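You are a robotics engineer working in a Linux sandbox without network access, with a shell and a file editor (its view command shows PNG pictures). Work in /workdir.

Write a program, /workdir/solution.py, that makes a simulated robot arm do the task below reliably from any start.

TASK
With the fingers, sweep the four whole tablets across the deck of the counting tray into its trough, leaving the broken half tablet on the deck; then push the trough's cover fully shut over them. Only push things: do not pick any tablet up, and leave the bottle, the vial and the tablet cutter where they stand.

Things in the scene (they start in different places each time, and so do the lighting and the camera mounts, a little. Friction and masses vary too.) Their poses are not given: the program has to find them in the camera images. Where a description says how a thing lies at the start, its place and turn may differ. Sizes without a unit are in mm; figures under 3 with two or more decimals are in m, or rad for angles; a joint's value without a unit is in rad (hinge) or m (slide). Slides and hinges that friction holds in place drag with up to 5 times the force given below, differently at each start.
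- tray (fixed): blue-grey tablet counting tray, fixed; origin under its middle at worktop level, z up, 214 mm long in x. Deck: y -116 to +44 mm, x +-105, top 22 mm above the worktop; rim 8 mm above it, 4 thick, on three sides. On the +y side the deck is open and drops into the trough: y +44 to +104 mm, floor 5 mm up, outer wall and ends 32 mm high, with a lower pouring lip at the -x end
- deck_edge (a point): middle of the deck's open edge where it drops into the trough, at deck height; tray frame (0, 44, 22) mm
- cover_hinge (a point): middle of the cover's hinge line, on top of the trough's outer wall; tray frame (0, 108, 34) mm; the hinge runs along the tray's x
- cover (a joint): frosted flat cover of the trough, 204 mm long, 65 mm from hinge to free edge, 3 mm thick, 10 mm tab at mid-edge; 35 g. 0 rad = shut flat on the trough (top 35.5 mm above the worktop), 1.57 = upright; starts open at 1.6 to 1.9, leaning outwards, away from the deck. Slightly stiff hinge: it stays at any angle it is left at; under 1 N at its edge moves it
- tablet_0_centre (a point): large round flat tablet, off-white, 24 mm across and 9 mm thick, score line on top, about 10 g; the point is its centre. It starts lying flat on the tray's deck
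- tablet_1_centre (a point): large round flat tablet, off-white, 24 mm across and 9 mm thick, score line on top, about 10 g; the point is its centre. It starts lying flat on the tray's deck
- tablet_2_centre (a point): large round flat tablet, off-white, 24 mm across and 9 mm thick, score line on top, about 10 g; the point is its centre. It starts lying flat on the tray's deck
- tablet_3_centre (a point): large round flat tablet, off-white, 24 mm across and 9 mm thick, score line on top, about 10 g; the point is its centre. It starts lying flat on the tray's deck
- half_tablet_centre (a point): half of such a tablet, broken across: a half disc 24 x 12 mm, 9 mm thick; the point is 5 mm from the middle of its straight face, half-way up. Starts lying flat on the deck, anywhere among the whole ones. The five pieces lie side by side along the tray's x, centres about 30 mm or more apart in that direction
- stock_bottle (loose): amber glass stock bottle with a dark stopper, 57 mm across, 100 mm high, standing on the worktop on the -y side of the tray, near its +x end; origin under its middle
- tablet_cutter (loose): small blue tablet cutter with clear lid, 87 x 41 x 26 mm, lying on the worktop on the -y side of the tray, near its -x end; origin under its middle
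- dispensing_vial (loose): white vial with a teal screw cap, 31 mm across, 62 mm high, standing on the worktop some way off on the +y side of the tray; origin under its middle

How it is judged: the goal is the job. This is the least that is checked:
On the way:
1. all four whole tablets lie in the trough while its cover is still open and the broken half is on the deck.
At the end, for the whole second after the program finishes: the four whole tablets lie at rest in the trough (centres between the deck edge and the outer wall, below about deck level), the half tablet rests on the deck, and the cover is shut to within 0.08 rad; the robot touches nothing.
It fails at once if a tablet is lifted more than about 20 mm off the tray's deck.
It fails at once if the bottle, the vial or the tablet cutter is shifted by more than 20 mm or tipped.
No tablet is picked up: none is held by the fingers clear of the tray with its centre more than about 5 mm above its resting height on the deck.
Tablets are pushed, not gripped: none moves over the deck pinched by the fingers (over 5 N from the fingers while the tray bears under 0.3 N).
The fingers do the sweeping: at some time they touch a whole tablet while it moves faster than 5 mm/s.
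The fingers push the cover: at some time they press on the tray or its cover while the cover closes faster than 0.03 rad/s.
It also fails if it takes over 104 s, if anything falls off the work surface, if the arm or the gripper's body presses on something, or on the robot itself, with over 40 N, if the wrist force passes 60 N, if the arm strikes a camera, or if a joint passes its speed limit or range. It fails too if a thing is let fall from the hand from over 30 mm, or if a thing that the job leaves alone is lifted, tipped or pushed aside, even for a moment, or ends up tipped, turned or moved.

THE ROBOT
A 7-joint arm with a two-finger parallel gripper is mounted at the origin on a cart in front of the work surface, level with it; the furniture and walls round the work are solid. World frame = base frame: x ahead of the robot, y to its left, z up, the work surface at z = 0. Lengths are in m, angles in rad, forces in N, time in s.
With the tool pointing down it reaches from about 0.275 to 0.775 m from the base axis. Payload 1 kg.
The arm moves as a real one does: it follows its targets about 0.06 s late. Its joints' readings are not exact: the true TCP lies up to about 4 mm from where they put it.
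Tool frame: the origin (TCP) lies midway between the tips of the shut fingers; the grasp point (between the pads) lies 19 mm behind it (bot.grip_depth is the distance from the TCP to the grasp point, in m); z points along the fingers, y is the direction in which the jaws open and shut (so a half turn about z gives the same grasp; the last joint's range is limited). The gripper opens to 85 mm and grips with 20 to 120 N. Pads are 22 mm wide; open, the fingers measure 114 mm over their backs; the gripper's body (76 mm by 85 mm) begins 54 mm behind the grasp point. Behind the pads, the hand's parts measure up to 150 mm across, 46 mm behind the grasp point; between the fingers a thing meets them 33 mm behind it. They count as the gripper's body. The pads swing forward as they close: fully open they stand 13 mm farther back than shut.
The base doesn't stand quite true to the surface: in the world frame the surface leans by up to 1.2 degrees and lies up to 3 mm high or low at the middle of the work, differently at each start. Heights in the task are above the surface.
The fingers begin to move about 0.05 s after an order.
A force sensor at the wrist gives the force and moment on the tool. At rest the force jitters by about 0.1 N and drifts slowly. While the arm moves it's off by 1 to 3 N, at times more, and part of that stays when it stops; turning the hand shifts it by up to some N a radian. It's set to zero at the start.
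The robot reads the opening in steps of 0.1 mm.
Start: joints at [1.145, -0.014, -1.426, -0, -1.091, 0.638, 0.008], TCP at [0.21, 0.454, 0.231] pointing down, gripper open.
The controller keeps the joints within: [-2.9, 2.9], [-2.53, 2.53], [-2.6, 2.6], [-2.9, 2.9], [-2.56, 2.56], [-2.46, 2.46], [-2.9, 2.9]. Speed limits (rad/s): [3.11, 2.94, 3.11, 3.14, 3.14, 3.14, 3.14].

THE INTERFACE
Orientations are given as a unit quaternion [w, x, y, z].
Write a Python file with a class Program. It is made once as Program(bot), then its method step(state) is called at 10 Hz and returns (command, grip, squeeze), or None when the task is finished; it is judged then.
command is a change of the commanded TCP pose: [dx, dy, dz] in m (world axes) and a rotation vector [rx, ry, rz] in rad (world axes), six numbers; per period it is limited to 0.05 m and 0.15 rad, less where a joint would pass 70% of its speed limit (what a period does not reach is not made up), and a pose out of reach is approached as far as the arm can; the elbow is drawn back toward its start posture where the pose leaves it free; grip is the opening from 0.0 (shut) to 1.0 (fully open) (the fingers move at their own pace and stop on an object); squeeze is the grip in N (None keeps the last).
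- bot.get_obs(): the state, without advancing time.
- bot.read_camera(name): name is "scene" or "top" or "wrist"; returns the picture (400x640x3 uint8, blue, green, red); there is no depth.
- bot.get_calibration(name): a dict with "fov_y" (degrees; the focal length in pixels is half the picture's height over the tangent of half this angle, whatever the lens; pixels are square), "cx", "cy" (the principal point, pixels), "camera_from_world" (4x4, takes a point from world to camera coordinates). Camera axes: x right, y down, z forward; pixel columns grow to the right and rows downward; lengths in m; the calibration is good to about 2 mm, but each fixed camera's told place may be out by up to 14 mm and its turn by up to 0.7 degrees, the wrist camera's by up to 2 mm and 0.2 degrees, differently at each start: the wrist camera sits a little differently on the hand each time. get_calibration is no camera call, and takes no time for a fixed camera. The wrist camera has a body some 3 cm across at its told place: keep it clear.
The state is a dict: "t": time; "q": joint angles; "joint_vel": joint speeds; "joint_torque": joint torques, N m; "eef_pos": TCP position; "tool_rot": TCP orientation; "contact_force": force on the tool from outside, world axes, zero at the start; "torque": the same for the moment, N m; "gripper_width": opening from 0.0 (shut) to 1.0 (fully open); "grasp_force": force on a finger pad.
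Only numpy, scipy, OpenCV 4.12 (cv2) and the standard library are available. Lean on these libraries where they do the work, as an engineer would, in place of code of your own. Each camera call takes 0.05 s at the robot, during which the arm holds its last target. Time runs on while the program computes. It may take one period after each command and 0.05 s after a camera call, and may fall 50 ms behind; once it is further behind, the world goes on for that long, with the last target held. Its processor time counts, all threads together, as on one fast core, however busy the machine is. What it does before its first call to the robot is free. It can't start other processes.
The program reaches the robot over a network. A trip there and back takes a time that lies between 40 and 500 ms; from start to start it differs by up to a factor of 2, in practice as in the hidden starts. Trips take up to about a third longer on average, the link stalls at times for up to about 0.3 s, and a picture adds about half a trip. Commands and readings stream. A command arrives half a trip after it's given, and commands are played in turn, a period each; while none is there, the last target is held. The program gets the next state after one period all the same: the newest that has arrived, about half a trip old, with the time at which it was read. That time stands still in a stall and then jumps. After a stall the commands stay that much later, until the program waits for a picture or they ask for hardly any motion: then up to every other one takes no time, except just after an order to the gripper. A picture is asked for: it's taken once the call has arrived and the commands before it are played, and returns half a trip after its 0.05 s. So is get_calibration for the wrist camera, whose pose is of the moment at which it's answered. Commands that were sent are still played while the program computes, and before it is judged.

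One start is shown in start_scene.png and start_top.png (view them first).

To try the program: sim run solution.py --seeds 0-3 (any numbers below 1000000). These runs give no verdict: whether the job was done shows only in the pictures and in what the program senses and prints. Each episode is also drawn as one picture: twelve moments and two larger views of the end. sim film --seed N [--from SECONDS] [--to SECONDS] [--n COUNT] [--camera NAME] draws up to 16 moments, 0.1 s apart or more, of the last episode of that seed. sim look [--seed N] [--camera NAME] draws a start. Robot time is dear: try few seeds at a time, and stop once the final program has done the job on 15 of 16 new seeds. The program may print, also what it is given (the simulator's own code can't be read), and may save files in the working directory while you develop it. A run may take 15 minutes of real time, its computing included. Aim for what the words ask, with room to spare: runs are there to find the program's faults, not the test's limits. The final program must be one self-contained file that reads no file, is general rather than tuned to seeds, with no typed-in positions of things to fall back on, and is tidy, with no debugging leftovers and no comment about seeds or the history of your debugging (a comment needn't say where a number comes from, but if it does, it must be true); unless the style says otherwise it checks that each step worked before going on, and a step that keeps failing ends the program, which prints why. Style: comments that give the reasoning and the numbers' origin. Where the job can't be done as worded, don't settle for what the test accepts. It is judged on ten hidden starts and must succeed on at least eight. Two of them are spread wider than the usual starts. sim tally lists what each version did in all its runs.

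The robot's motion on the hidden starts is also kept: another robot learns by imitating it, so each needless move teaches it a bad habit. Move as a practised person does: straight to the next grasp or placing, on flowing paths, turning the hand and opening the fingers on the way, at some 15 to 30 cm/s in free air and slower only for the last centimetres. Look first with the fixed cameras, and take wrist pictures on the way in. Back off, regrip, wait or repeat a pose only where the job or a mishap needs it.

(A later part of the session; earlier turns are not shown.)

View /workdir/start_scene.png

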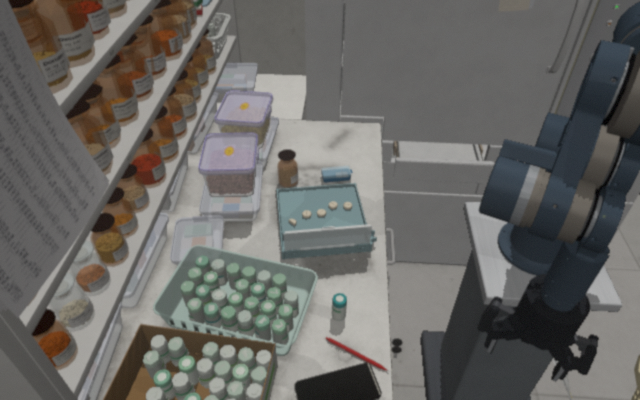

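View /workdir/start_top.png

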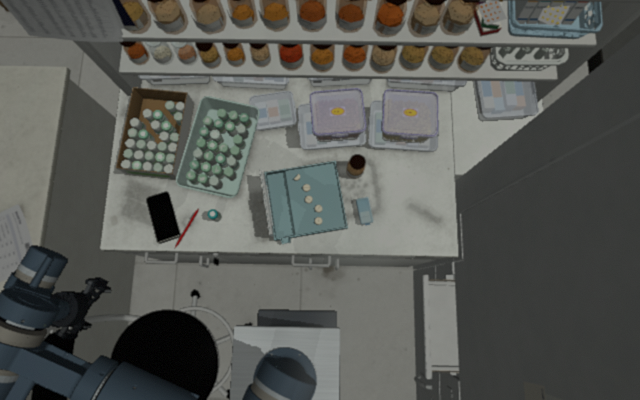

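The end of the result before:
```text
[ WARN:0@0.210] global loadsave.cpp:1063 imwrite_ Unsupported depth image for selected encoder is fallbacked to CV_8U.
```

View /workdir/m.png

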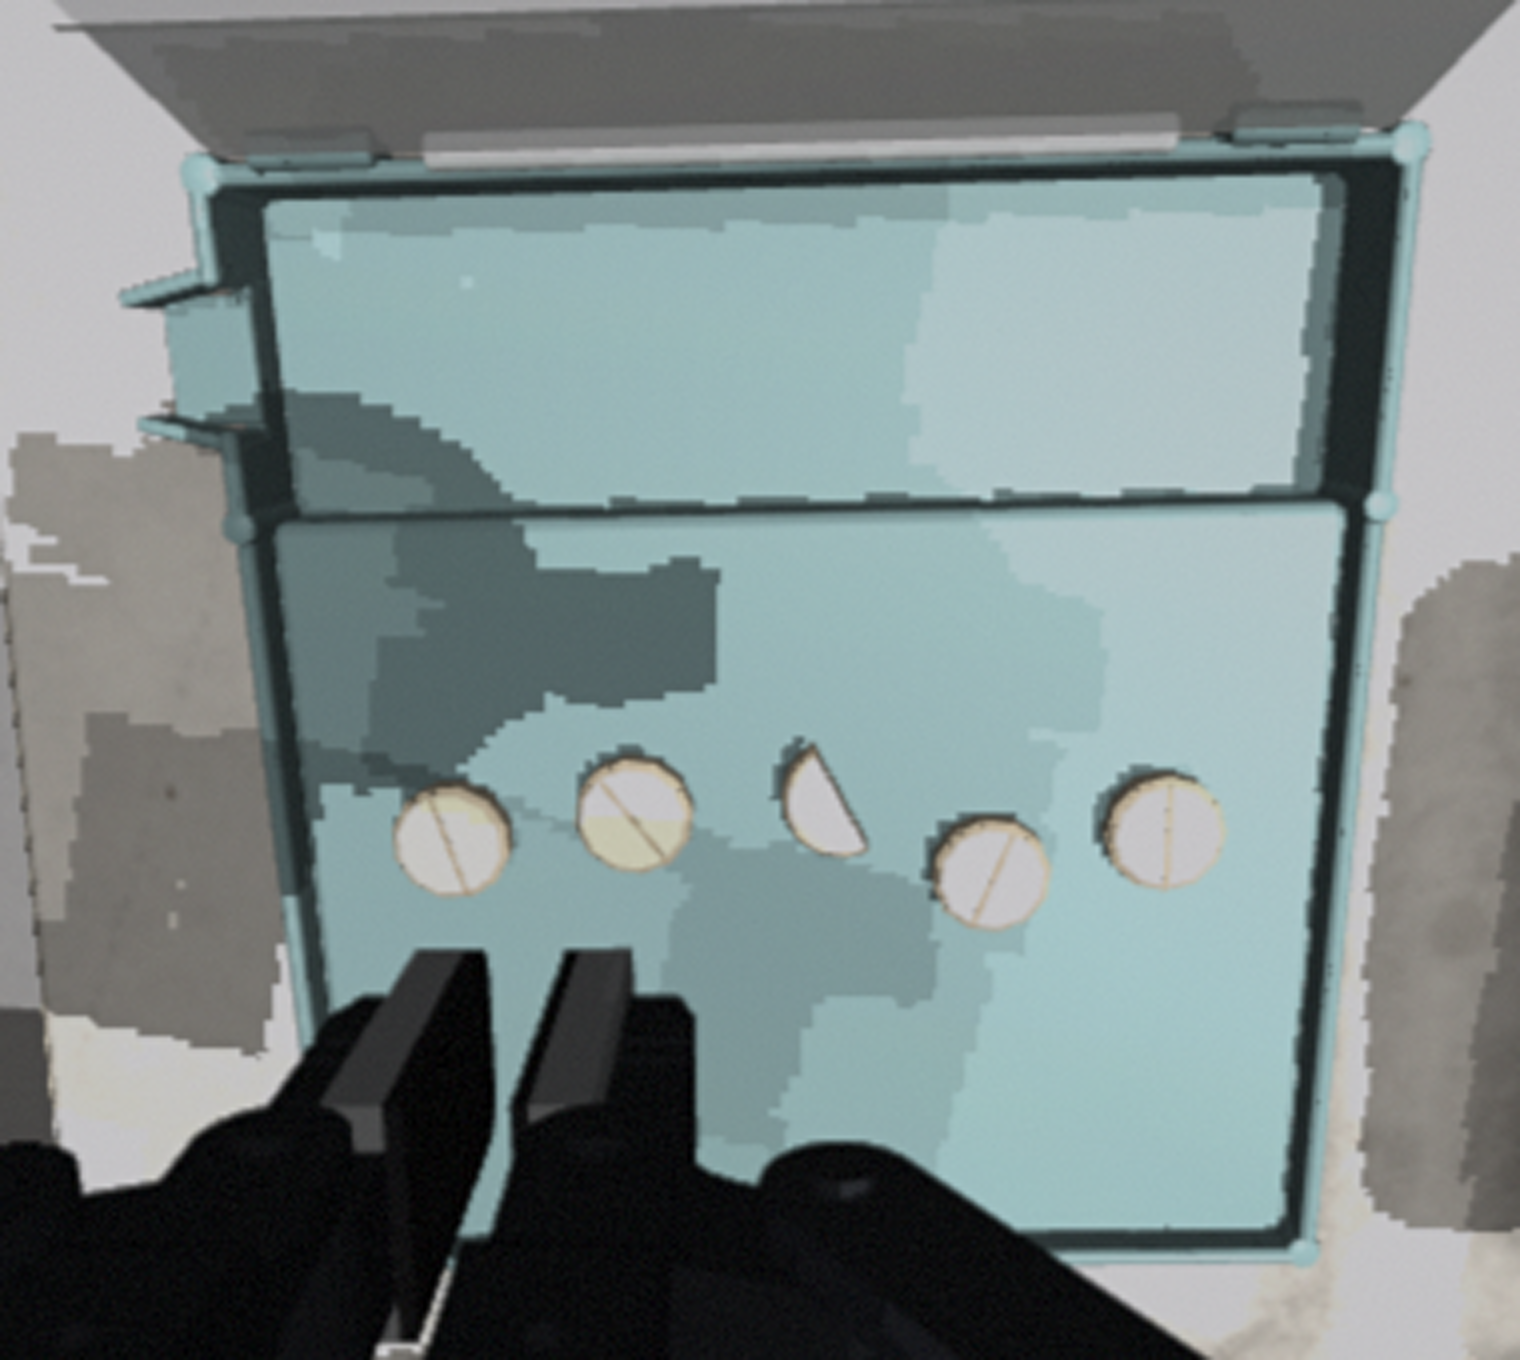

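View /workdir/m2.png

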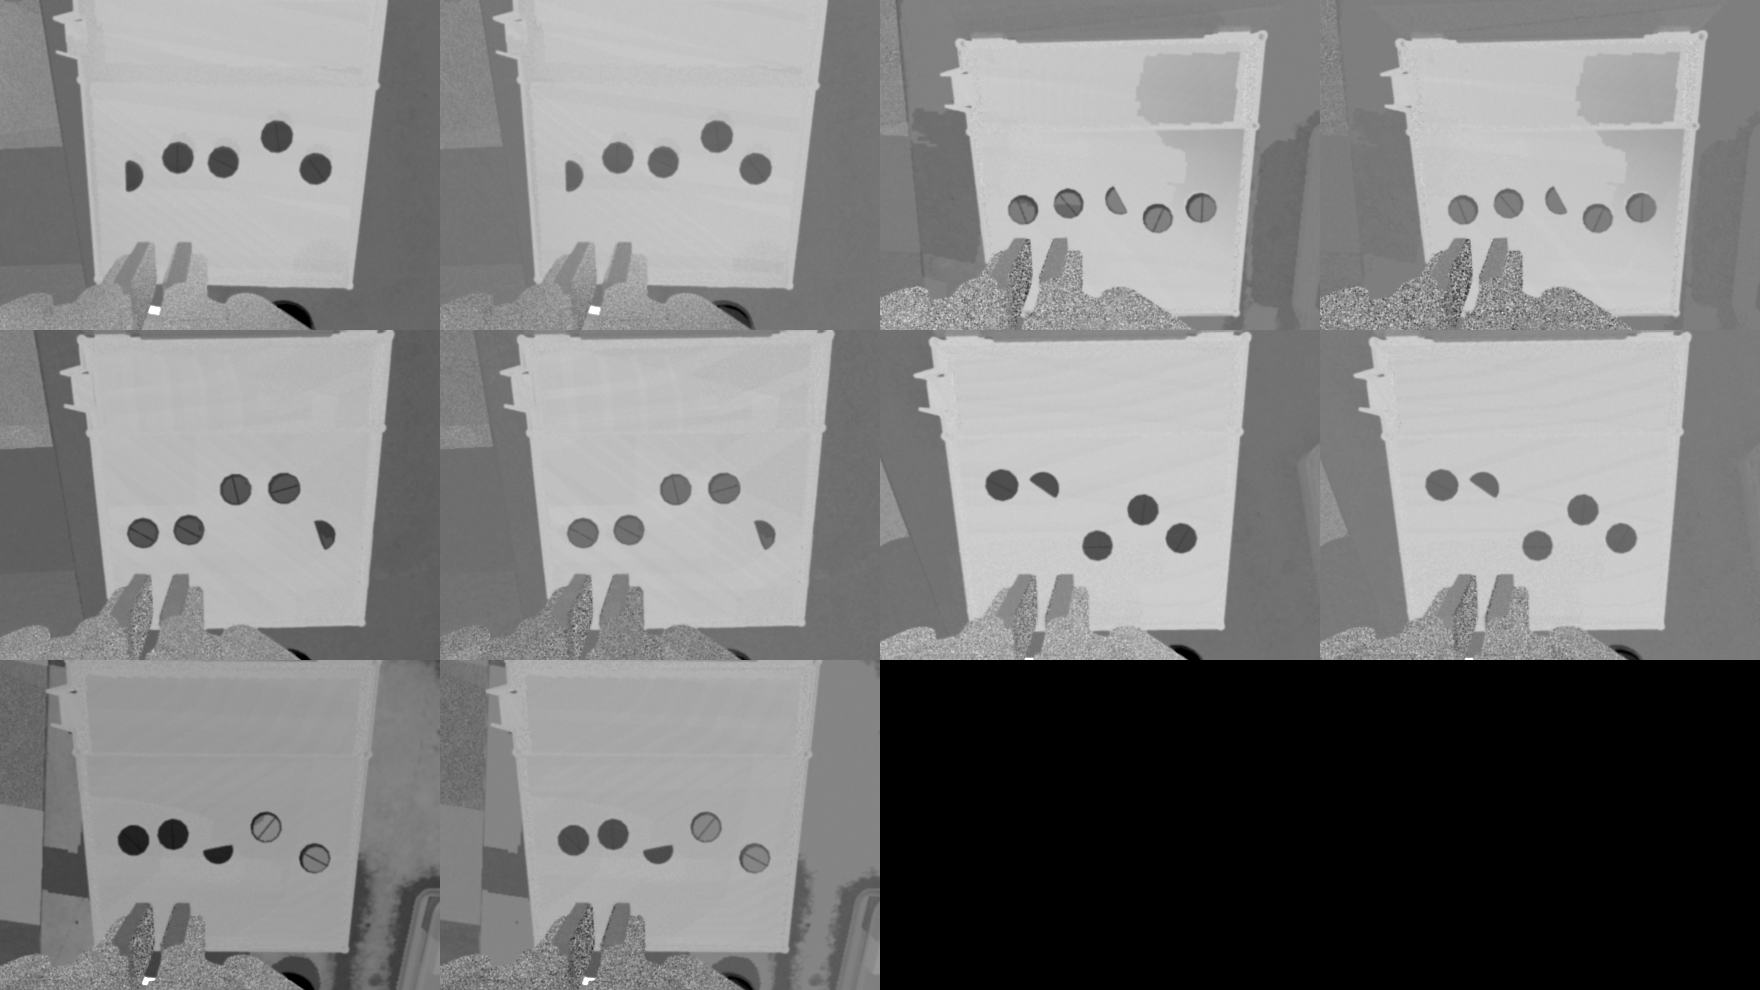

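```bash
cd /workdir; mkdir -p tops; for s in $(seq 1 6); do cp pics/look_$s.png tops/$s.png; done; for s in $(seq 7 30); do cp pics/look_$((s+1)).png tops/$s.png; done
time (for s in $(seq 31 130); do f=$(sim look --seed $s --camera top | awk '{print $2}'); mv $f tops/$s.png; done); ls tops | wc -l
```

```bash
cd /workdir; cat > solution.py <<'E'
"""Sweep the four whole tablets of a counting tray into its trough, then push the cover shut.

1. The top camera finds the tray roughly (its told place may be 14 mm and 0.7 degrees out).
2. One wrist picture on the way in gives the tray's full pose and the five pieces. These are
   measured from the hand, so the joints' reading errors and the surface's lean drop out.
3. The fingers, a little apart, sweep the whole tablets over the deck's edge, one stroke each.
4. A wrist picture on the way to the cover checks the trough; what is left is swept again.
5. The fingers swing the cover down about its hinge until the wrist feels it seated.

Lengths are in m. Points are in the tray's frame unless they are said to be in the world's.
"""
from collections import namedtuple

import cv2
import numpy as np
from scipy import ndimage
from scipy.optimize import least_squares
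from scipy.spatial.transform import Rotation

cv2.setNumThreads(1)  # all threads' time is charged, so more of them gain nothing

# --- Sizes from the task's description.
PERIOD = 0.1
HALF_LENGTH = 0.107
RIM_INSIDE = 0.103
DECK_BACK, DECK_EDGE, DECK_Z = -0.116, 0.044, 0.022
RIM_Z = 0.030
TROUGH_WALL, TROUGH_Z, WALL_Z = 0.104, 0.005, 0.032
HINGE_Y, HINGE_Z = 0.108, 0.034
COVER_REACH, COVER_HALF_THICK = 0.075, 0.0015  # the reach includes the 10 mm tab
TABLET_R, TABLET_THICK, WHOLE_COUNT = 0.012, 0.009, 4
PAD_HALF = 0.011
FULL_OPENING = 0.085

Piece = namedtuple("Piece", "xy whole area")
Waypoint = namedtuple("Waypoint", "point speed blend")


class Failure(Exception):
    """A step that cannot be completed; the message says why."""


# ---------------------------------------------------------------- frames and cameras

def frame(rotation, position):
    pose = np.eye(4)
    pose[:3, :3], pose[:3, 3] = rotation.as_matrix(), position
    return pose


def apply(pose, points):
    return np.asarray(points) @ pose[:3, :3].T + pose[:3, 3]


def tool_pose(state):
    return frame(Rotation.from_quat(np.roll(state["tool_rot"], -1)), state["eef_pos"])


class View:
    """A picture together with the camera that took it."""

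    def __init__(self, image, calibration, camera_from_world):
        self.image = image.astype(np.float32)
        self.focal = image.shape[0] / 2 / np.tan(np.radians(calibration["fov_y"]) / 2)
        self.centre = np.array([calibration["cx"], calibration["cy"]])
        self.camera_from_world = np.asarray(camera_from_world)
        self.clear = np.ones(image.shape[:2], np.float32)  # 0 where the hand is in the way
        # The tray is bluish green while the worktop and the tablets are white to cream.
        # A ratio of colours keeps that difference through shadows; the 8 grey levels added
        # keep the noise of dark pixels down.
        logs = np.log(cv2.GaussianBlur(self.image, (0, 0), 0.7) + 8)
        self.teal = logs[..., 1] - logs[..., 2]
        self.brightness = logs.mean(axis=2)

    def project(self, pose, points):
        """Pixels of points given in the frame that has this world pose."""
        seen = apply(self.camera_from_world @ pose, points)
        return seen[..., :2] / seen[..., 2:] * self.focal + self.centre

    @staticmethod
    def sample(layer, pixels):
        return cv2.remap(layer, pixels.astype(np.float32), None, cv2.INTER_LINEAR)

    def mask_hand(self, tool, opening):
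        """Mark the hand's own pixels, by boxes drawn generously round the pads and links."""
        inner = opening * FULL_OPENING / 2
        tip = 0.002 - 0.013 * opening ** 2  # open pads stand 13 mm farther back
        for side in (-1, 1):
            pad = [(0.013, inner - 0.002, inner + 0.010, tip),
                   (0.015, inner - 0.002, inner + 0.020, tip - 0.045)]
            links = [(0.016, inner - 0.002, inner + 0.020, tip - 0.025),
                     (0.022, inner - 0.012, inner + 0.060, tip - 0.075)]
            palm = [(0.025, 0.0, 0.060, -0.058), (0.040, 0.0, 0.060, -0.090)]
            for part in (pad, links, palm):
                corners = [(sign * x, side * y, z) for x, y0, y1, z in part
                           for sign in (-1, 1) for y in (y0, y1)]
                hull = cv2.convexHull(self.project(tool, corners).round().astype(np.int32))
                cv2.fillConvexPoly(self.clear, hull, 0)


def plane_grid(x_range, y_range, z, cell):
    """Points of a level plane, as an image whose rows run along x."""
    x, y = np.meshgrid(np.arange(*x_range, cell), np.arange(*y_range, cell), indexing="ij")
    return np.stack([x, y, np.full_like(x, z)], axis=-1)


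# ---------------------------------------------------------------- finding the tray

def search_tray(view, x_range, y_range, yaws, cell):
    """World pose of the best match for a teal, sharply outlined, smooth tray-sized patch.

    The outline and smoothness tell the tray from the green basket of vials when glare has
    bleached its colour.
    """
    grid = plane_grid(x_range, y_range, RIM_Z, cell)
    pixels = view.project(np.eye(4), grid)
    clear = (view.sample(view.clear, pixels) > 0.99).astype(np.float32)
    teal = cv2.medianBlur(view.sample(view.teal, pixels), 5) * clear
    relief = cv2.morphologyEx(view.sample(view.brightness, pixels), cv2.MORPH_GRADIENT,
                              np.ones((3, 3)))
    edges = np.minimum(relief / 0.3, 1) * clear

    def total(layer, weights):
        return cv2.filter2D(layer, -1, weights.astype(np.float32), borderType=cv2.BORDER_CONSTANT)

    def mean(layer, region):
        return total(layer, region) / (total(clear, region) + 1)

    reach = int(0.19 / cell)  # takes in the corners of the turned tray and its surround
    x, y = np.mgrid[-reach:reach + 1, -reach:reach + 1] * cell
    back = DECK_BACK - 0.002
    best_score, best_pose = -np.inf, None
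    for yaw in yaws:
        along = x * np.cos(yaw) + y * np.sin(yaw)
        across = y * np.cos(yaw) - x * np.sin(yaw)
        outside = np.maximum.reduce([abs(along) - HALF_LENGTH, back - across, across - HINGE_Y])
        body, surround = outside < 0, (outside >= 0) & (outside < 0.02)
        contrast = mean(teal, body) - mean(teal, surround)
        spread = mean(teal * teal, body | surround) - mean(teal, body | surround) ** 2
        colour = 0.45 * contrast / np.sqrt(np.maximum(spread, 0) + 1e-4)  # about -1 to 1
        outline = mean(edges, abs(outside + 0.002) < 0.005) - mean(edges, outside < -0.015)
        score = (colour + outline) * (total(clear, body) > 0.5 * body.sum())
        peak = np.unravel_index(score.argmax(), score.shape)
        if score[peak] > best_score:
            best_score = score[peak]
            best_pose = frame(Rotation.from_euler("z", yaw), [*grid[peak][:2], 0])
    return best_pose, best_score
E
cat > t3.py <<'E'
import cv2,numpy as np,glob,pickle,time
from solution import *
cal=pickle.load(open(glob.glob('d/s_*')[0],'rb'))['top'][1]
res=[]
for s in range(1,131):
    im=cv2.imread(f'tops/{s}.png');v=View(im,cal,cal['camera_from_world']);t=time.time()
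    yaws=np.radians(np.arange(-40,41,5))
    T,sc=search_tray(v,(.25,.85),(-.5,.5),yaws,.006);t=time.time()-t
    P=v.project(T,[(-.107,-.12,.03),(.107,-.12,.03),(.107,.108,.03),(-.107,.108,.03)]).round().astype('i4')
    m=np.zeros((400,640),'u1');cv2.fillConvexPoly(m,P,1);tl=np.median(v.teal[m>0]);br=np.median(v.brightness[m>0])
    cv2.fillConvexPoly(v.clear,P,0);v.clear=cv2.erode(v.clear,np.ones((9,9)))
    _,s2=search_tray(v,(.25,.85),(-.5,.5),yaws,.006)
    cv2.polylines(im,[P],True,(0,0,255));cv2.putText(im,str(s),(185,125),0,.5,(0,255,255))
    res.append((tl,s,sc,s2,*T[:2,3],np.degrees(np.arctan2(T[1,0],T[0,0])),br,t,im[110:270,180:440]))
res.sort(key=lambda r:r[0]);A=np.array([r[:-1] for r in res]);np.set_printoptions(precision=3,suppress=True,linewidth=150)
print(A[:12]);print(A.min(0),A.max(0),(A[:,2]-A[:,3]).min());print(A[A[:,7].argsort()[:4]]);print(A[A[:,5].argsort()[[0,1,-2,-1]]]);print(A[A[:,4].argsort()[[0,1,-2,-1]]])
out=[r[-1] for r in res[:12]]+[r[-1] for r in sorted(res,key=lambda r:r[2]-r[3])[:12]]
cv2.imwrite('m.png',np.vstack([np.hstack(out[i:i+6]) for i in range(0,24,6)]))
E
python3 t3.py
```

View /workdir/m.png

```text
130

real	8m46.500s
user	0m4.501s
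sys	0m1.167s
```

```text
[[  0.049  24.      1.424   1.012   0.568  -0.098   5.      5.065   0.295]
 [  0.061  64.      1.442   0.864   0.508  -0.044 -10.      5.149   0.295]
 [  0.081  95.      1.45    0.551   0.532  -0.002   0.      5.05    0.307]
 [  0.092  15.      1.505   0.942   0.544  -0.074 -15.      5.136   0.458]
 [  0.093  17.      1.551   1.485   0.544  -0.068   5.      4.856   0.462]
 [  0.093 114.      1.59    1.163   0.568  -0.122   5.      5.066   0.424]
 [  0.098   6.      1.601   0.807   0.556   0.01  -10.      4.989   0.301]
 [  0.099   8.      1.606   1.592   0.52    0.01   15.      5.089   0.298]
 [  0.101  43.      1.531   1.518   0.544  -0.092  10.      5.017   0.349]
 [  0.102  48.      1.607   1.318   0.52   -0.038   5.      4.975   0.286]
 [  0.106  92.      1.629   0.683   0.544  -0.08   -5.      4.954   0.345]
 [  0.106  99.      1.585   1.547   0.532  -0.14   15.      4.95    0.349]]
[  0.049   1.      1.302   0.531   0.496  -0.206 -20.      4.521   0.276] [  0.201 130.      1.718   1.592   0.592   0.028  20.      5.165   0.465] 0.01296389102935791
[[  0.16   70.      1.378   0.714   0.55   -0.02   20.      4.521   0.316]
 [  0.132  23.      1.418   0.556   0.544  -0.11   -5.      4.538   0.29 ]
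 [  0.164 106.      1.355   0.612   0.532  -0.104 -10.      4.573   0.313]
 [  0.159 110.      1.428   0.586   0.508  -0.008   0.      4.655   0.418]]
[[  0.148  38.      1.626   0.939   0.514  -0.206   0.      4.91    0.297]
 [  0.144 123.      1.354   0.797   0.574  -0.194  -5.      4.694   0.318]
 [  0.14  120.      1.65    1.005   0.526   0.022   5.      5.14    0.397]
 [  0.155  91.      1.668   1.076   0.538   0.028  -5.      4.859   0.385]]
[[ 0.148 68.     1.307  0.558  0.496 -0.092  0.     4.843  0.29 ]
 [ 0.142 52.     1.355  0.603  0.502  0.01   5.     4.701  0.37 ]
 [ 0.115 82.     1.626  0.854  0.586 -0.002 15.     5.127  0.35 ]
 [ 0.143 13.     1.483  0.614  0.592 -0.074 10.     4.934  0.329]]
```

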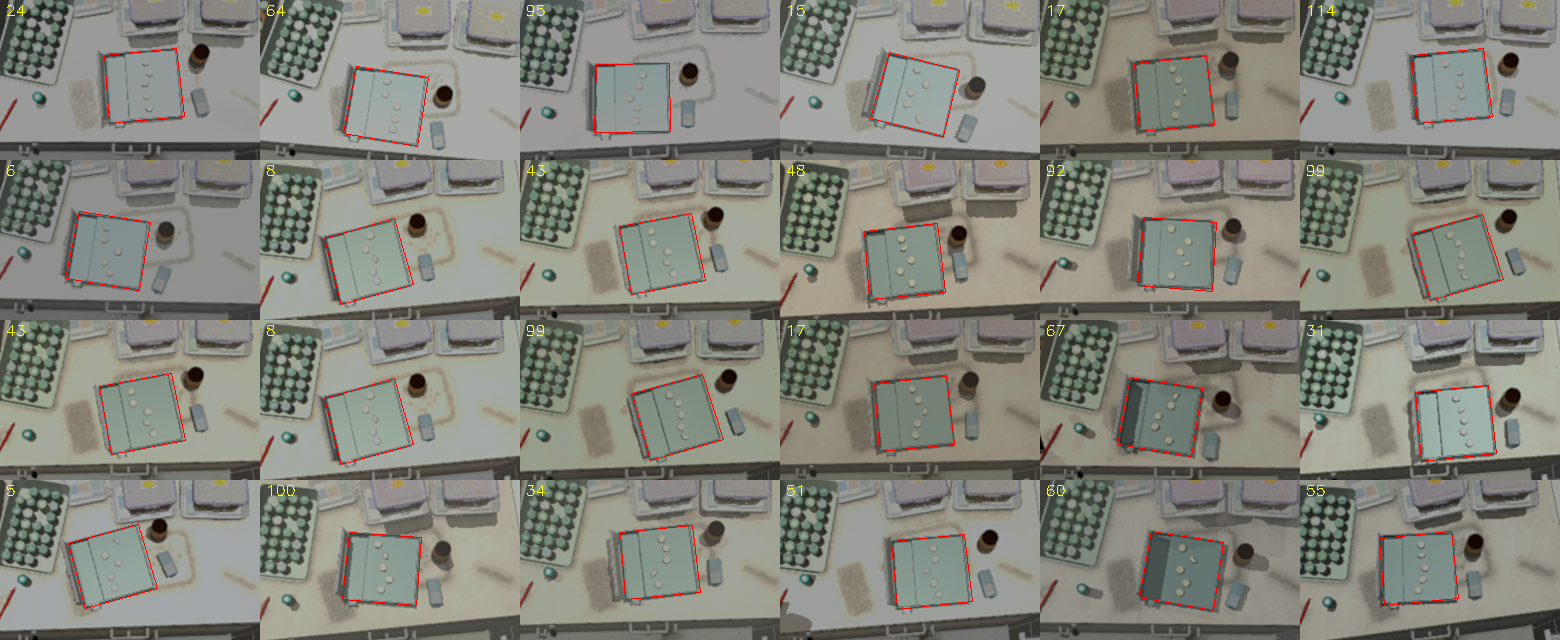

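```bash
cd /workdir; python3 - <<'E'
s=open('solution.py').read()
a=s.index('    def total(layer, weights):')
s=s[:a]+'''    reach = int(0.19 / cell)  # takes in the corners of the turned tray and its surround
    x, y = np.mgrid[-reach:reach + 1, -reach:reach + 1] * cell
    layers = np.dstack([clear, teal, teal * teal, edges])

    def means(region):
        """At every place: the region's visible cell count and each layer's mean over it."""
        sums = cv2.filter2D(layers, -1, region.astype(np.float32), borderType=cv2.BORDER_CONSTANT)
        count = np.maximum(sums[..., 0], 1)
        return count, *np.moveaxis(sums[..., 1:] / count[..., None], 2, 0)

    best_score, best_pose = -np.inf, None
    for yaw in yaws:
        along = x * np.cos(yaw) + y * np.sin(yaw)
        across = y * np.cos(yaw) - x * np.sin(yaw)
        outside = np.maximum.reduce([abs(along) - HALF_LENGTH, BACK_OUTSIDE - across,
                                     across - HINGE_Y])
        body_count, body_teal, _, body_edges = means(outside < 0)
        all_count, all_teal, all_square, _ = means(outside < 0.02)
        rim_edges = means(abs(outside + 0.002) < 0.005)[3]
        # Correlation of the colour with the patch (-1 to 1), then the outline's share (0 to 1).
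        odds = body_count / np.maximum(all_count - body_count, 1)
        variance = np.maximum(all_square - all_teal ** 2, 0) + 1e-4
        score = (body_teal - all_teal) * np.sqrt(odds / variance) + rim_edges - body_edges
        score[body_count < 0.5 * np.sum(outside < 0)] = -np.inf
        peak = np.unravel_index(score.argmax(), score.shape)
        if score[peak] > best_score:
            best_score = score[peak]
            best_pose = frame(Rotation.from_euler("z", yaw), [*grid[peak][:2], 0])
    return best_pose, best_score


def outline_points():
    """Points on the top of the tray's outer walls, with their outward normals."""
    stretches = [  # start, end, outward normal; the corner knobs and the pouring lip are left out
        ((-OUTLINE_X, -0.110, RIM_Z), (-OUTLINE_X, 0.036, RIM_Z), (-1, 0, 0)),
        ((OUTLINE_X, -0.110, RIM_Z), (OUTLINE_X, 0.036, RIM_Z), (1, 0, 0)),
        ((OUTLINE_X, 0.052, WALL_Z), (OUTLINE_X, 0.098, WALL_Z), (1, 0, 0)),
        ((-0.098, BACK_OUTSIDE, RIM_Z), (0.098, BACK_OUTSIDE, RIM_Z), (0, -1, 0)),
        ((-0.058, OUTLINE_FRONT, HINGE_Z), (0.058, OUTLINE_FRONT, HINGE_Z), (0, 1, 0)),
    ]
    points, normals = [], []
    for start, end, normal in stretches:
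        count = int(np.linalg.norm(np.subtract(end, start)) / 0.003)
        points.append(np.linspace(start, end, count))
        normals.append(np.tile(normal, (count, 1)))
    return np.vstack(points), np.vstack(normals)


def fit_tray(view, rough):
    """Refine all six freedoms of the tray's pose on its outline; None if the fit is poor."""
    points, normals = outline_points()

    def pose_of(change):
        return rough @ frame(Rotation.from_rotvec(change[3:]), change[:3])

    change = np.zeros(6)
    for reach in (14, 5, 3):  # pixels searched to either side, narrowing as the fit settles
        pixels = view.project(pose_of(change), points)
        along = view.project(pose_of(change), points + 0.001 * np.cross(normals, (0, 0, 1))) - pixels
        outward = along[:, ::-1] * (1, -1) / np.linalg.norm(along, axis=1, keepdims=True)
        offsets = np.arange(-reach - 1.5, reach + 1.6, 0.25)
        probes = pixels[:, None] + offsets[:, None] * outward[:, None]
        fall = -ndimage.gaussian_filter1d(view.sample(view.teal, probes), 2, axis=1, order=1)
        visible = view.sample(view.clear, probes).min(axis=1) > 0.99
        sharp = fall.max(axis=1) > 0.003  # about a third of the faintest real edge
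        used = visible & sharp
        found = (pixels + offsets[fall.argmax(axis=1), None] * outward)[used]

        def misses(change):
            off = view.project(pose_of(change), points[used]) - found
            return np.sum(off * outward[used], axis=1)

        def residuals(change):
            # Weak pulls toward a level tray at height 0 (the lean is under 1.2 degrees) hold
            # the fit when a side is out of the picture.
            return np.r_[misses(change), change[2] / 0.010, change[3:5] / 0.010]

        change = least_squares(residuals, change, loss="cauchy", f_scale=reach / 6,
                               x_scale=0.001).x
    good = abs(misses(change)) < 1.0
    per_side = [np.sum(good & (normals[used] == side).all(axis=1))
                for side in ((1, 0, 0), (-1, 0, 0), (0, 1, 0), (0, -1, 0))]
    view.dbg = (found, misses(change), normals[used], points[used], per_side)
    # Both ends give the scale and so the height; one long side is enough for the rest.
    if min(per_side[0], per_side[1], max(per_side[2:])) < 12 or good.mean() < 0.6:
        return None
    return pose_of(change)


# ---------------------------------------------------------------- finding the pieces

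def find_pieces(view, tray, y_range, floor_z):
    """The cream patches on the deck or the trough's floor, measured at half a tablet's height."""
    cell = 0.0007
    grid = plane_grid((-RIM_INSIDE, RIM_INSIDE), y_range, floor_z + TABLET_THICK / 2, cell)
    pixels = view.project(tray, grid)
    clear = view.sample(view.clear, pixels) > 0.99
    teal = view.sample(view.teal, pixels)
    teal[~clear] = np.median(teal[clear])
    # Glare bleaches the tray unevenly, so compare with the local background: a closing wider
    # than a tablet. A piece is where the colour drops by half as much as it does nearby.
    drop = ndimage.grey_closing(ndimage.uniform_filter(teal, 5), int(0.036 / cell)) - teal
    nearby = ndimage.maximum_filter(ndimage.uniform_filter(drop, 5), int(0.012 / cell))
    mask = ((drop > np.maximum(0.45 * nearby, 0.035)) & clear).astype(np.uint8)
    mask = ndimage.binary_opening(ndimage.binary_fill_holes(mask), iterations=2)
    labels, count = ndimage.label(mask)
    depth = ndimage.distance_transform_edt(mask) * cell
    view.dbg2 = (drop, mask)
    pieces = []
    for label in range(1, count + 1):
        patch = labels == label
        area = patch.sum() * cell ** 2
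        if area > 0.6 * np.pi * TABLET_R ** 2 / 2:
            # The widest circle inside a whole tablet has a radius of 12 mm, inside the half
            # 6 mm, or about 8 with its side in view.
            pieces.append(Piece(grid[patch][:, :2].mean(axis=0), depth[patch].max() > 0.0098, area))
            view.dbg3 = getattr(view, "dbg3", []) + [depth[patch].max()]
    return pieces
'''
s=s.replace('''FULL_OPENING = 0.085
''','''FULL_OPENING = 0.085

# --- The tray's outline as the wrist camera sees it.
OUTLINE_X = 0.107
BACK_OUTSIDE = -0.118
OUTLINE_FRONT = 0.105
''')
open('solution.py','w').write(s)
E
cat > t4.py <<'E'
import cv2,numpy as np,glob,pickle,time,sys
from solution import *
np.set_printoptions(precision=2,suppress=True,linewidth=170)
out=[]
for f in sorted(glob.glob('d/w_*')):
  D=pickle.load(open(f,'rb'));row=[]
  for im,c,o in D['w']:
    v=View(im,c,c['camera_from_world']);v.mask_hand(tool_pose(o),o['gripper_width']);x,y,yaw=D['tray'];t=time.time()
    T0,sc=search_tray(v,(x-.17,x+.17),(y-.17,y+.17),yaw+np.radians([-6,-3,0,3,6]),.004);t1=time.time()
    T=fit_tray(v,T0);t2=time.time()
    found,m,n,p,ps=v.dbg
    print(f,round(sc,2),ps,len(m),'rms',np.median(abs(m)).round(2))
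    if T is None: print('FAIL');T=T0
    P=find_pieces(v,T,(-.112,.044),DECK_Z)
    print('  ',T[:3,3]*1e3,Rotation.from_matrix(T[:3,:3]).as_euler('xyz',degrees=True),[round(np.median(m[(n==s).all(1)]),2) for s in ((1,0,0),(-1,0,0),(0,1,0),(0,-1,0))],np.array([t1-t,t2-t1,time.time()-t2]))
    print('  ',[(np.round(q.xy*1e3,1).tolist(),int(q.whole),round(q.area*1e6)) for q in P],np.array(v.dbg3)*1e3)
    im=im.copy();cv2.drawContours(im,cv2.findContours((v.clear<.5).astype('u1'),0,1)[0],-1,(0,255,255))
    for q,mm in zip(found,m): cv2.circle(im,tuple(q.round().astype(int)),1,(0,0,255) if abs(mm)<1 else (255,0,0))
    for q in P: cv2.circle(im,tuple(v.project(T,[*q.xy,.0265]).round().astype(int)),3,(0,0,255) if q.whole else (255,0,0),-1)
    row.append(im)
  out.append(np.hstack(row))
cv2.imwrite('m.png',np.vstack(out[:4]))
E
python3 t4.py; python3 t3.py | tail -22
```

```bash
cd /workdir; python3 t4.py >/dev/null
```

View /workdir/m.png

```text
d/w_0.504_-0.126.pkl 1.37 [np.int64(0), np.int64(0), np.int64(0), np.int64(0)] 0 rms nan
FAIL
   [ 510. -120.    0.] [ 0.  0. -3.] [np.float64(nan), np.float64(nan), np.float64(nan), np.float64(nan)] [0.08 0.04 0.02]
   [([-73.6, -21.1], 0, 289), ([-37.5, -6.5], 1, 488), ([-1.8, -10.0], 1, 486), ([39.7, 10.2], 1, 490), ([71.4, -15.2], 1, 512)] [ 7.   11.96 11.9  12.08 12.24]
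d/w_0.504_-0.126.pkl 1.3 [np.int64(0), np.int64(0), np.int64(0), np.int64(0)] 0 rms nan
FAIL
   [ 510. -120.    0.] [ 0.  0. -3.] [np.float64(nan), np.float64(nan), np.float64(nan), np.float64(nan)] [0.07 0.03 0.02]
   [([-74.4, -21.4], 0, 296), ([-38.2, -6.8], 1, 489), ([-2.5, -10.3], 1, 490), ([39.1, 9.8], 1, 486), ([71.0, -15.6], 1, 516)] [ 7.7  11.88 11.92 12.38 12.38]
d/w_0.504_-0.198.pkl 1.29 [np.int64(0), np.int64(0), np.int64(0), np.int64(0)] 0 rms nan
FAIL
   [ 518. -200.    0.] [ 0.  0. -3.] [np.float64(nan), np.float64(nan), np.float64(nan), np.float64(nan)] [0.06 0.04 0.02]
   [([-75.8, -36.2], 1, 525), ([-38.3, -33.5], 1, 519), ([-0.7, -0.3], 1, 496), ([37.5, 0.8], 1, 504), ([73.0, -36.6], 0, 283)] [12.38 12.22 12.22 12.22  6.89]
d/w_0.504_-0.198.pkl 1.28 [np.int64(0), np.int64(0), np.int64(0), np.int64(0)] 0 rms nan
FAIL
   [ 518. -212.    0.] [ 0.  0. -3.] [np.float64(nan), np.float64(nan), np.float64(nan), np.float64(nan)] [0.06 0.05 0.01]
   [([-77.2, -24.8], 1, 533), ([-39.6, -22.1], 1, 520), ([-1.8, 11.2], 1, 492), ([36.4, 12.1], 1, 506), ([71.9, -25.1], 0, 289)] [12.38 12.22 12.04 12.22  6.89]
d/w_0.520_-0.006.pkl 1.23 [np.int64(0), np.int64(0), np.int64(0), np.int64(0)] 0 rms nan
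FAIL
   [522.   4.   0.] [0. 0. 9.] [np.float64(nan), np.float64(nan), np.float64(nan), np.float64(nan)] [0.09 0.03 0.01]
   [([-71.4, -28.0], 1, 490), ([-39.6, -23.2], 1, 486), ([-3.0, -39.7], 0, 278), ([34.4, -17.3], 1, 497), ([74.6, -42.8], 1, 512)] [12.04 11.88  7.14 12.22 12.22]
d/w_0.520_-0.006.pkl 1.21 [np.int64(0), np.int64(0), np.int64(0), np.int64(0)] 0 rms nan
FAIL
   [518.  16.   0.] [0. 0. 9.] [np.float64(nan), np.float64(nan), np.float64(nan), np.float64(nan)] [0.06 0.04 0.02]
   [([-70.3, -41.0], 1, 501), ([-38.4, -36.1], 1, 490), ([-1.7, -52.7], 0, 280), ([35.7, -30.4], 1, 496), ([76.0, -55.9], 1, 512)] [12.04 12.22  7.03 12.22 12.24]
d/w_0.532_-0.078.pkl 1.34 [np.int64(51), np.int64(27), np.int64(38), np.int64(0)] 116 rms 0.03
   [544.94 -98.18   6.  ] [ 0.92 -0.1   4.38] [np.float64(0.02), np.float64(-0.0), np.float64(0.0), np.float64(nan)] [0.08 0.02 0.02]
   [([-72.5, -18.6], 1, 479), ([-35.7, -14.2], 1, 476), ([1.2, -13.9], 0, 254), ([35.7, -28.3], 1, 485), ([48.3, 35.6], 0, 275), ([70.3, -20.2], 1, 490), ([91.2, 34.9], 0, 211)] [11.9  11.92  6.45 11.9   7.   11.88  6.3 ]
d/w_0.532_-0.078.pkl 1.25 [np.int64(0), np.int64(0), np.int64(0), np.int64(0)] 0 rms nan
FAIL
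   [ 546. -100.    0.] [0. 0. 3.] [np.float64(nan), np.float64(nan), np.float64(nan), np.float64(nan)] [0.08 0.04 0.02]
   [([-75.4, -20.1], 1, 461), ([-37.9, -15.8], 1, 491), ([-0.2, -14.6], 0, 262), ([35.3, -28.4], 1, 504), ([70.5, -19.3], 1, 513)] [10.41 12.08  6.6  12.04 12.22]
d/w_0.544_-0.034.pkl 1.31 [np.int64(0), np.int64(0), np.int64(0), np.int64(0)] 0 rms nan
FAIL
   [542. -36.   0.] [  0.   0. -12.] [np.float64(nan), np.float64(nan), np.float64(nan), np.float64(nan)] [0.08 0.04 0.02]
   [([-74.4, 4.4], 1, 505), ([-39.4, 5.9], 0, 283), ([0.5, -45.8], 1, 516), ([36.9, -15.5], 1, 496), ([69.0, -39.3], 1, 514)] [12.22  7.   12.4  12.24 12.22]
d/w_0.544_-0.034.pkl 1.31 [np.int64(0), np.int64(0), np.int64(0), np.int64(0)] 0 rms nan
FAIL
   [538. -48.   0.] [  0.   0. -12.] [np.float64(nan), np.float64(nan), np.float64(nan), np.float64(nan)] [0.08 0.05 0.03]
   [([-73.4, 16.3], 1, 517), ([-38.2, 17.9], 0, 288), ([2.2, -33.7], 1, 496), ([38.4, -3.7], 1, 501), ([70.6, -27.6], 1, 525)] [12.22  7.21 11.29 12.22 12.24]
 [  0.049  24.      1.27    0.93    0.568  -0.098   5.      5.065   0.325]
 [  0.061  64.      1.268   0.748   0.508  -0.044 -10.      5.149   0.338]
 [  0.081  95.      1.353   0.515   0.532  -0.002   0.      5.05    0.315]
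 [  0.092  15.      1.351   0.808   0.544  -0.074 -15.      5.136   0.337]
 [  0.093  17.      1.425   1.412   0.544  -0.074   5.      4.856   0.325]
 [  0.093 114.      1.415   1.012   0.568  -0.122   5.      5.066   0.229]
 [  0.098   6.      1.439   0.708   0.556   0.01  -10.      4.989   0.322]
 [  0.102  48.      1.451   1.208   0.52   -0.038   5.      4.975   0.218]
 [  0.106  92.      1.516   0.605   0.544  -0.074   0.      4.953   0.289]]
[  0.018   1.      1.226   0.496   0.25   -0.26  -20.      4.521   0.209] [  0.201 130.      1.547   1.438   0.592   0.028  20.      5.165   0.359] 0.013044953346252441
[[  0.16   70.      1.306   0.64    0.55   -0.02   20.      4.521   0.223]
 [  0.132  23.      1.33    0.565   0.544  -0.11   -5.      4.538   0.346]
 [  0.164 106.      1.28    0.578   0.532  -0.104 -10.      4.573   0.223]
 [  0.159 110.      1.386   0.567   0.508  -0.008   0.      4.655   0.226]]
[[  0.028   8.      1.472   1.432   0.25   -0.26    5.      4.87    0.324]
 [  0.018  43.      1.435   1.397   0.262  -0.242   0.      4.848   0.217]
 [  0.14  120.      1.488   0.911   0.526   0.022   5.      5.14    0.234]
 [  0.155  91.      1.526   0.991   0.538   0.028  -5.      4.859   0.282]]
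[[ 0.028  8.     1.472  1.432  0.25  -0.26   5.     4.87   0.324]
 [ 0.035 99.     1.459  1.438  0.25  -0.236  0.     4.771  0.331]
 [ 0.115 82.     1.458  0.743  0.586 -0.002 10.     5.127  0.295]
 [ 0.143 13.     1.375  0.551  0.592 -0.074 10.     4.934  0.355]]
numpy/_core/fromnumeric.py:3860: RuntimeWarning: Mean of empty slice.
  return _methods._mean(a, axis=axis, dtype=dtype,
numpy/_core/_methods.py:144: RuntimeWarning: invalid value encountered in scalar divide
  ret = ret.dtype.type(ret / rcount)
```

```text
numpy/_core/fromnumeric.py:3860: RuntimeWarning: Mean of empty slice.
  return _methods._mean(a, axis=axis, dtype=dtype,
numpy/_core/_methods.py:144: RuntimeWarning: invalid value encountered in scalar divide
  ret = ret.dtype.type(ret / rcount)
```

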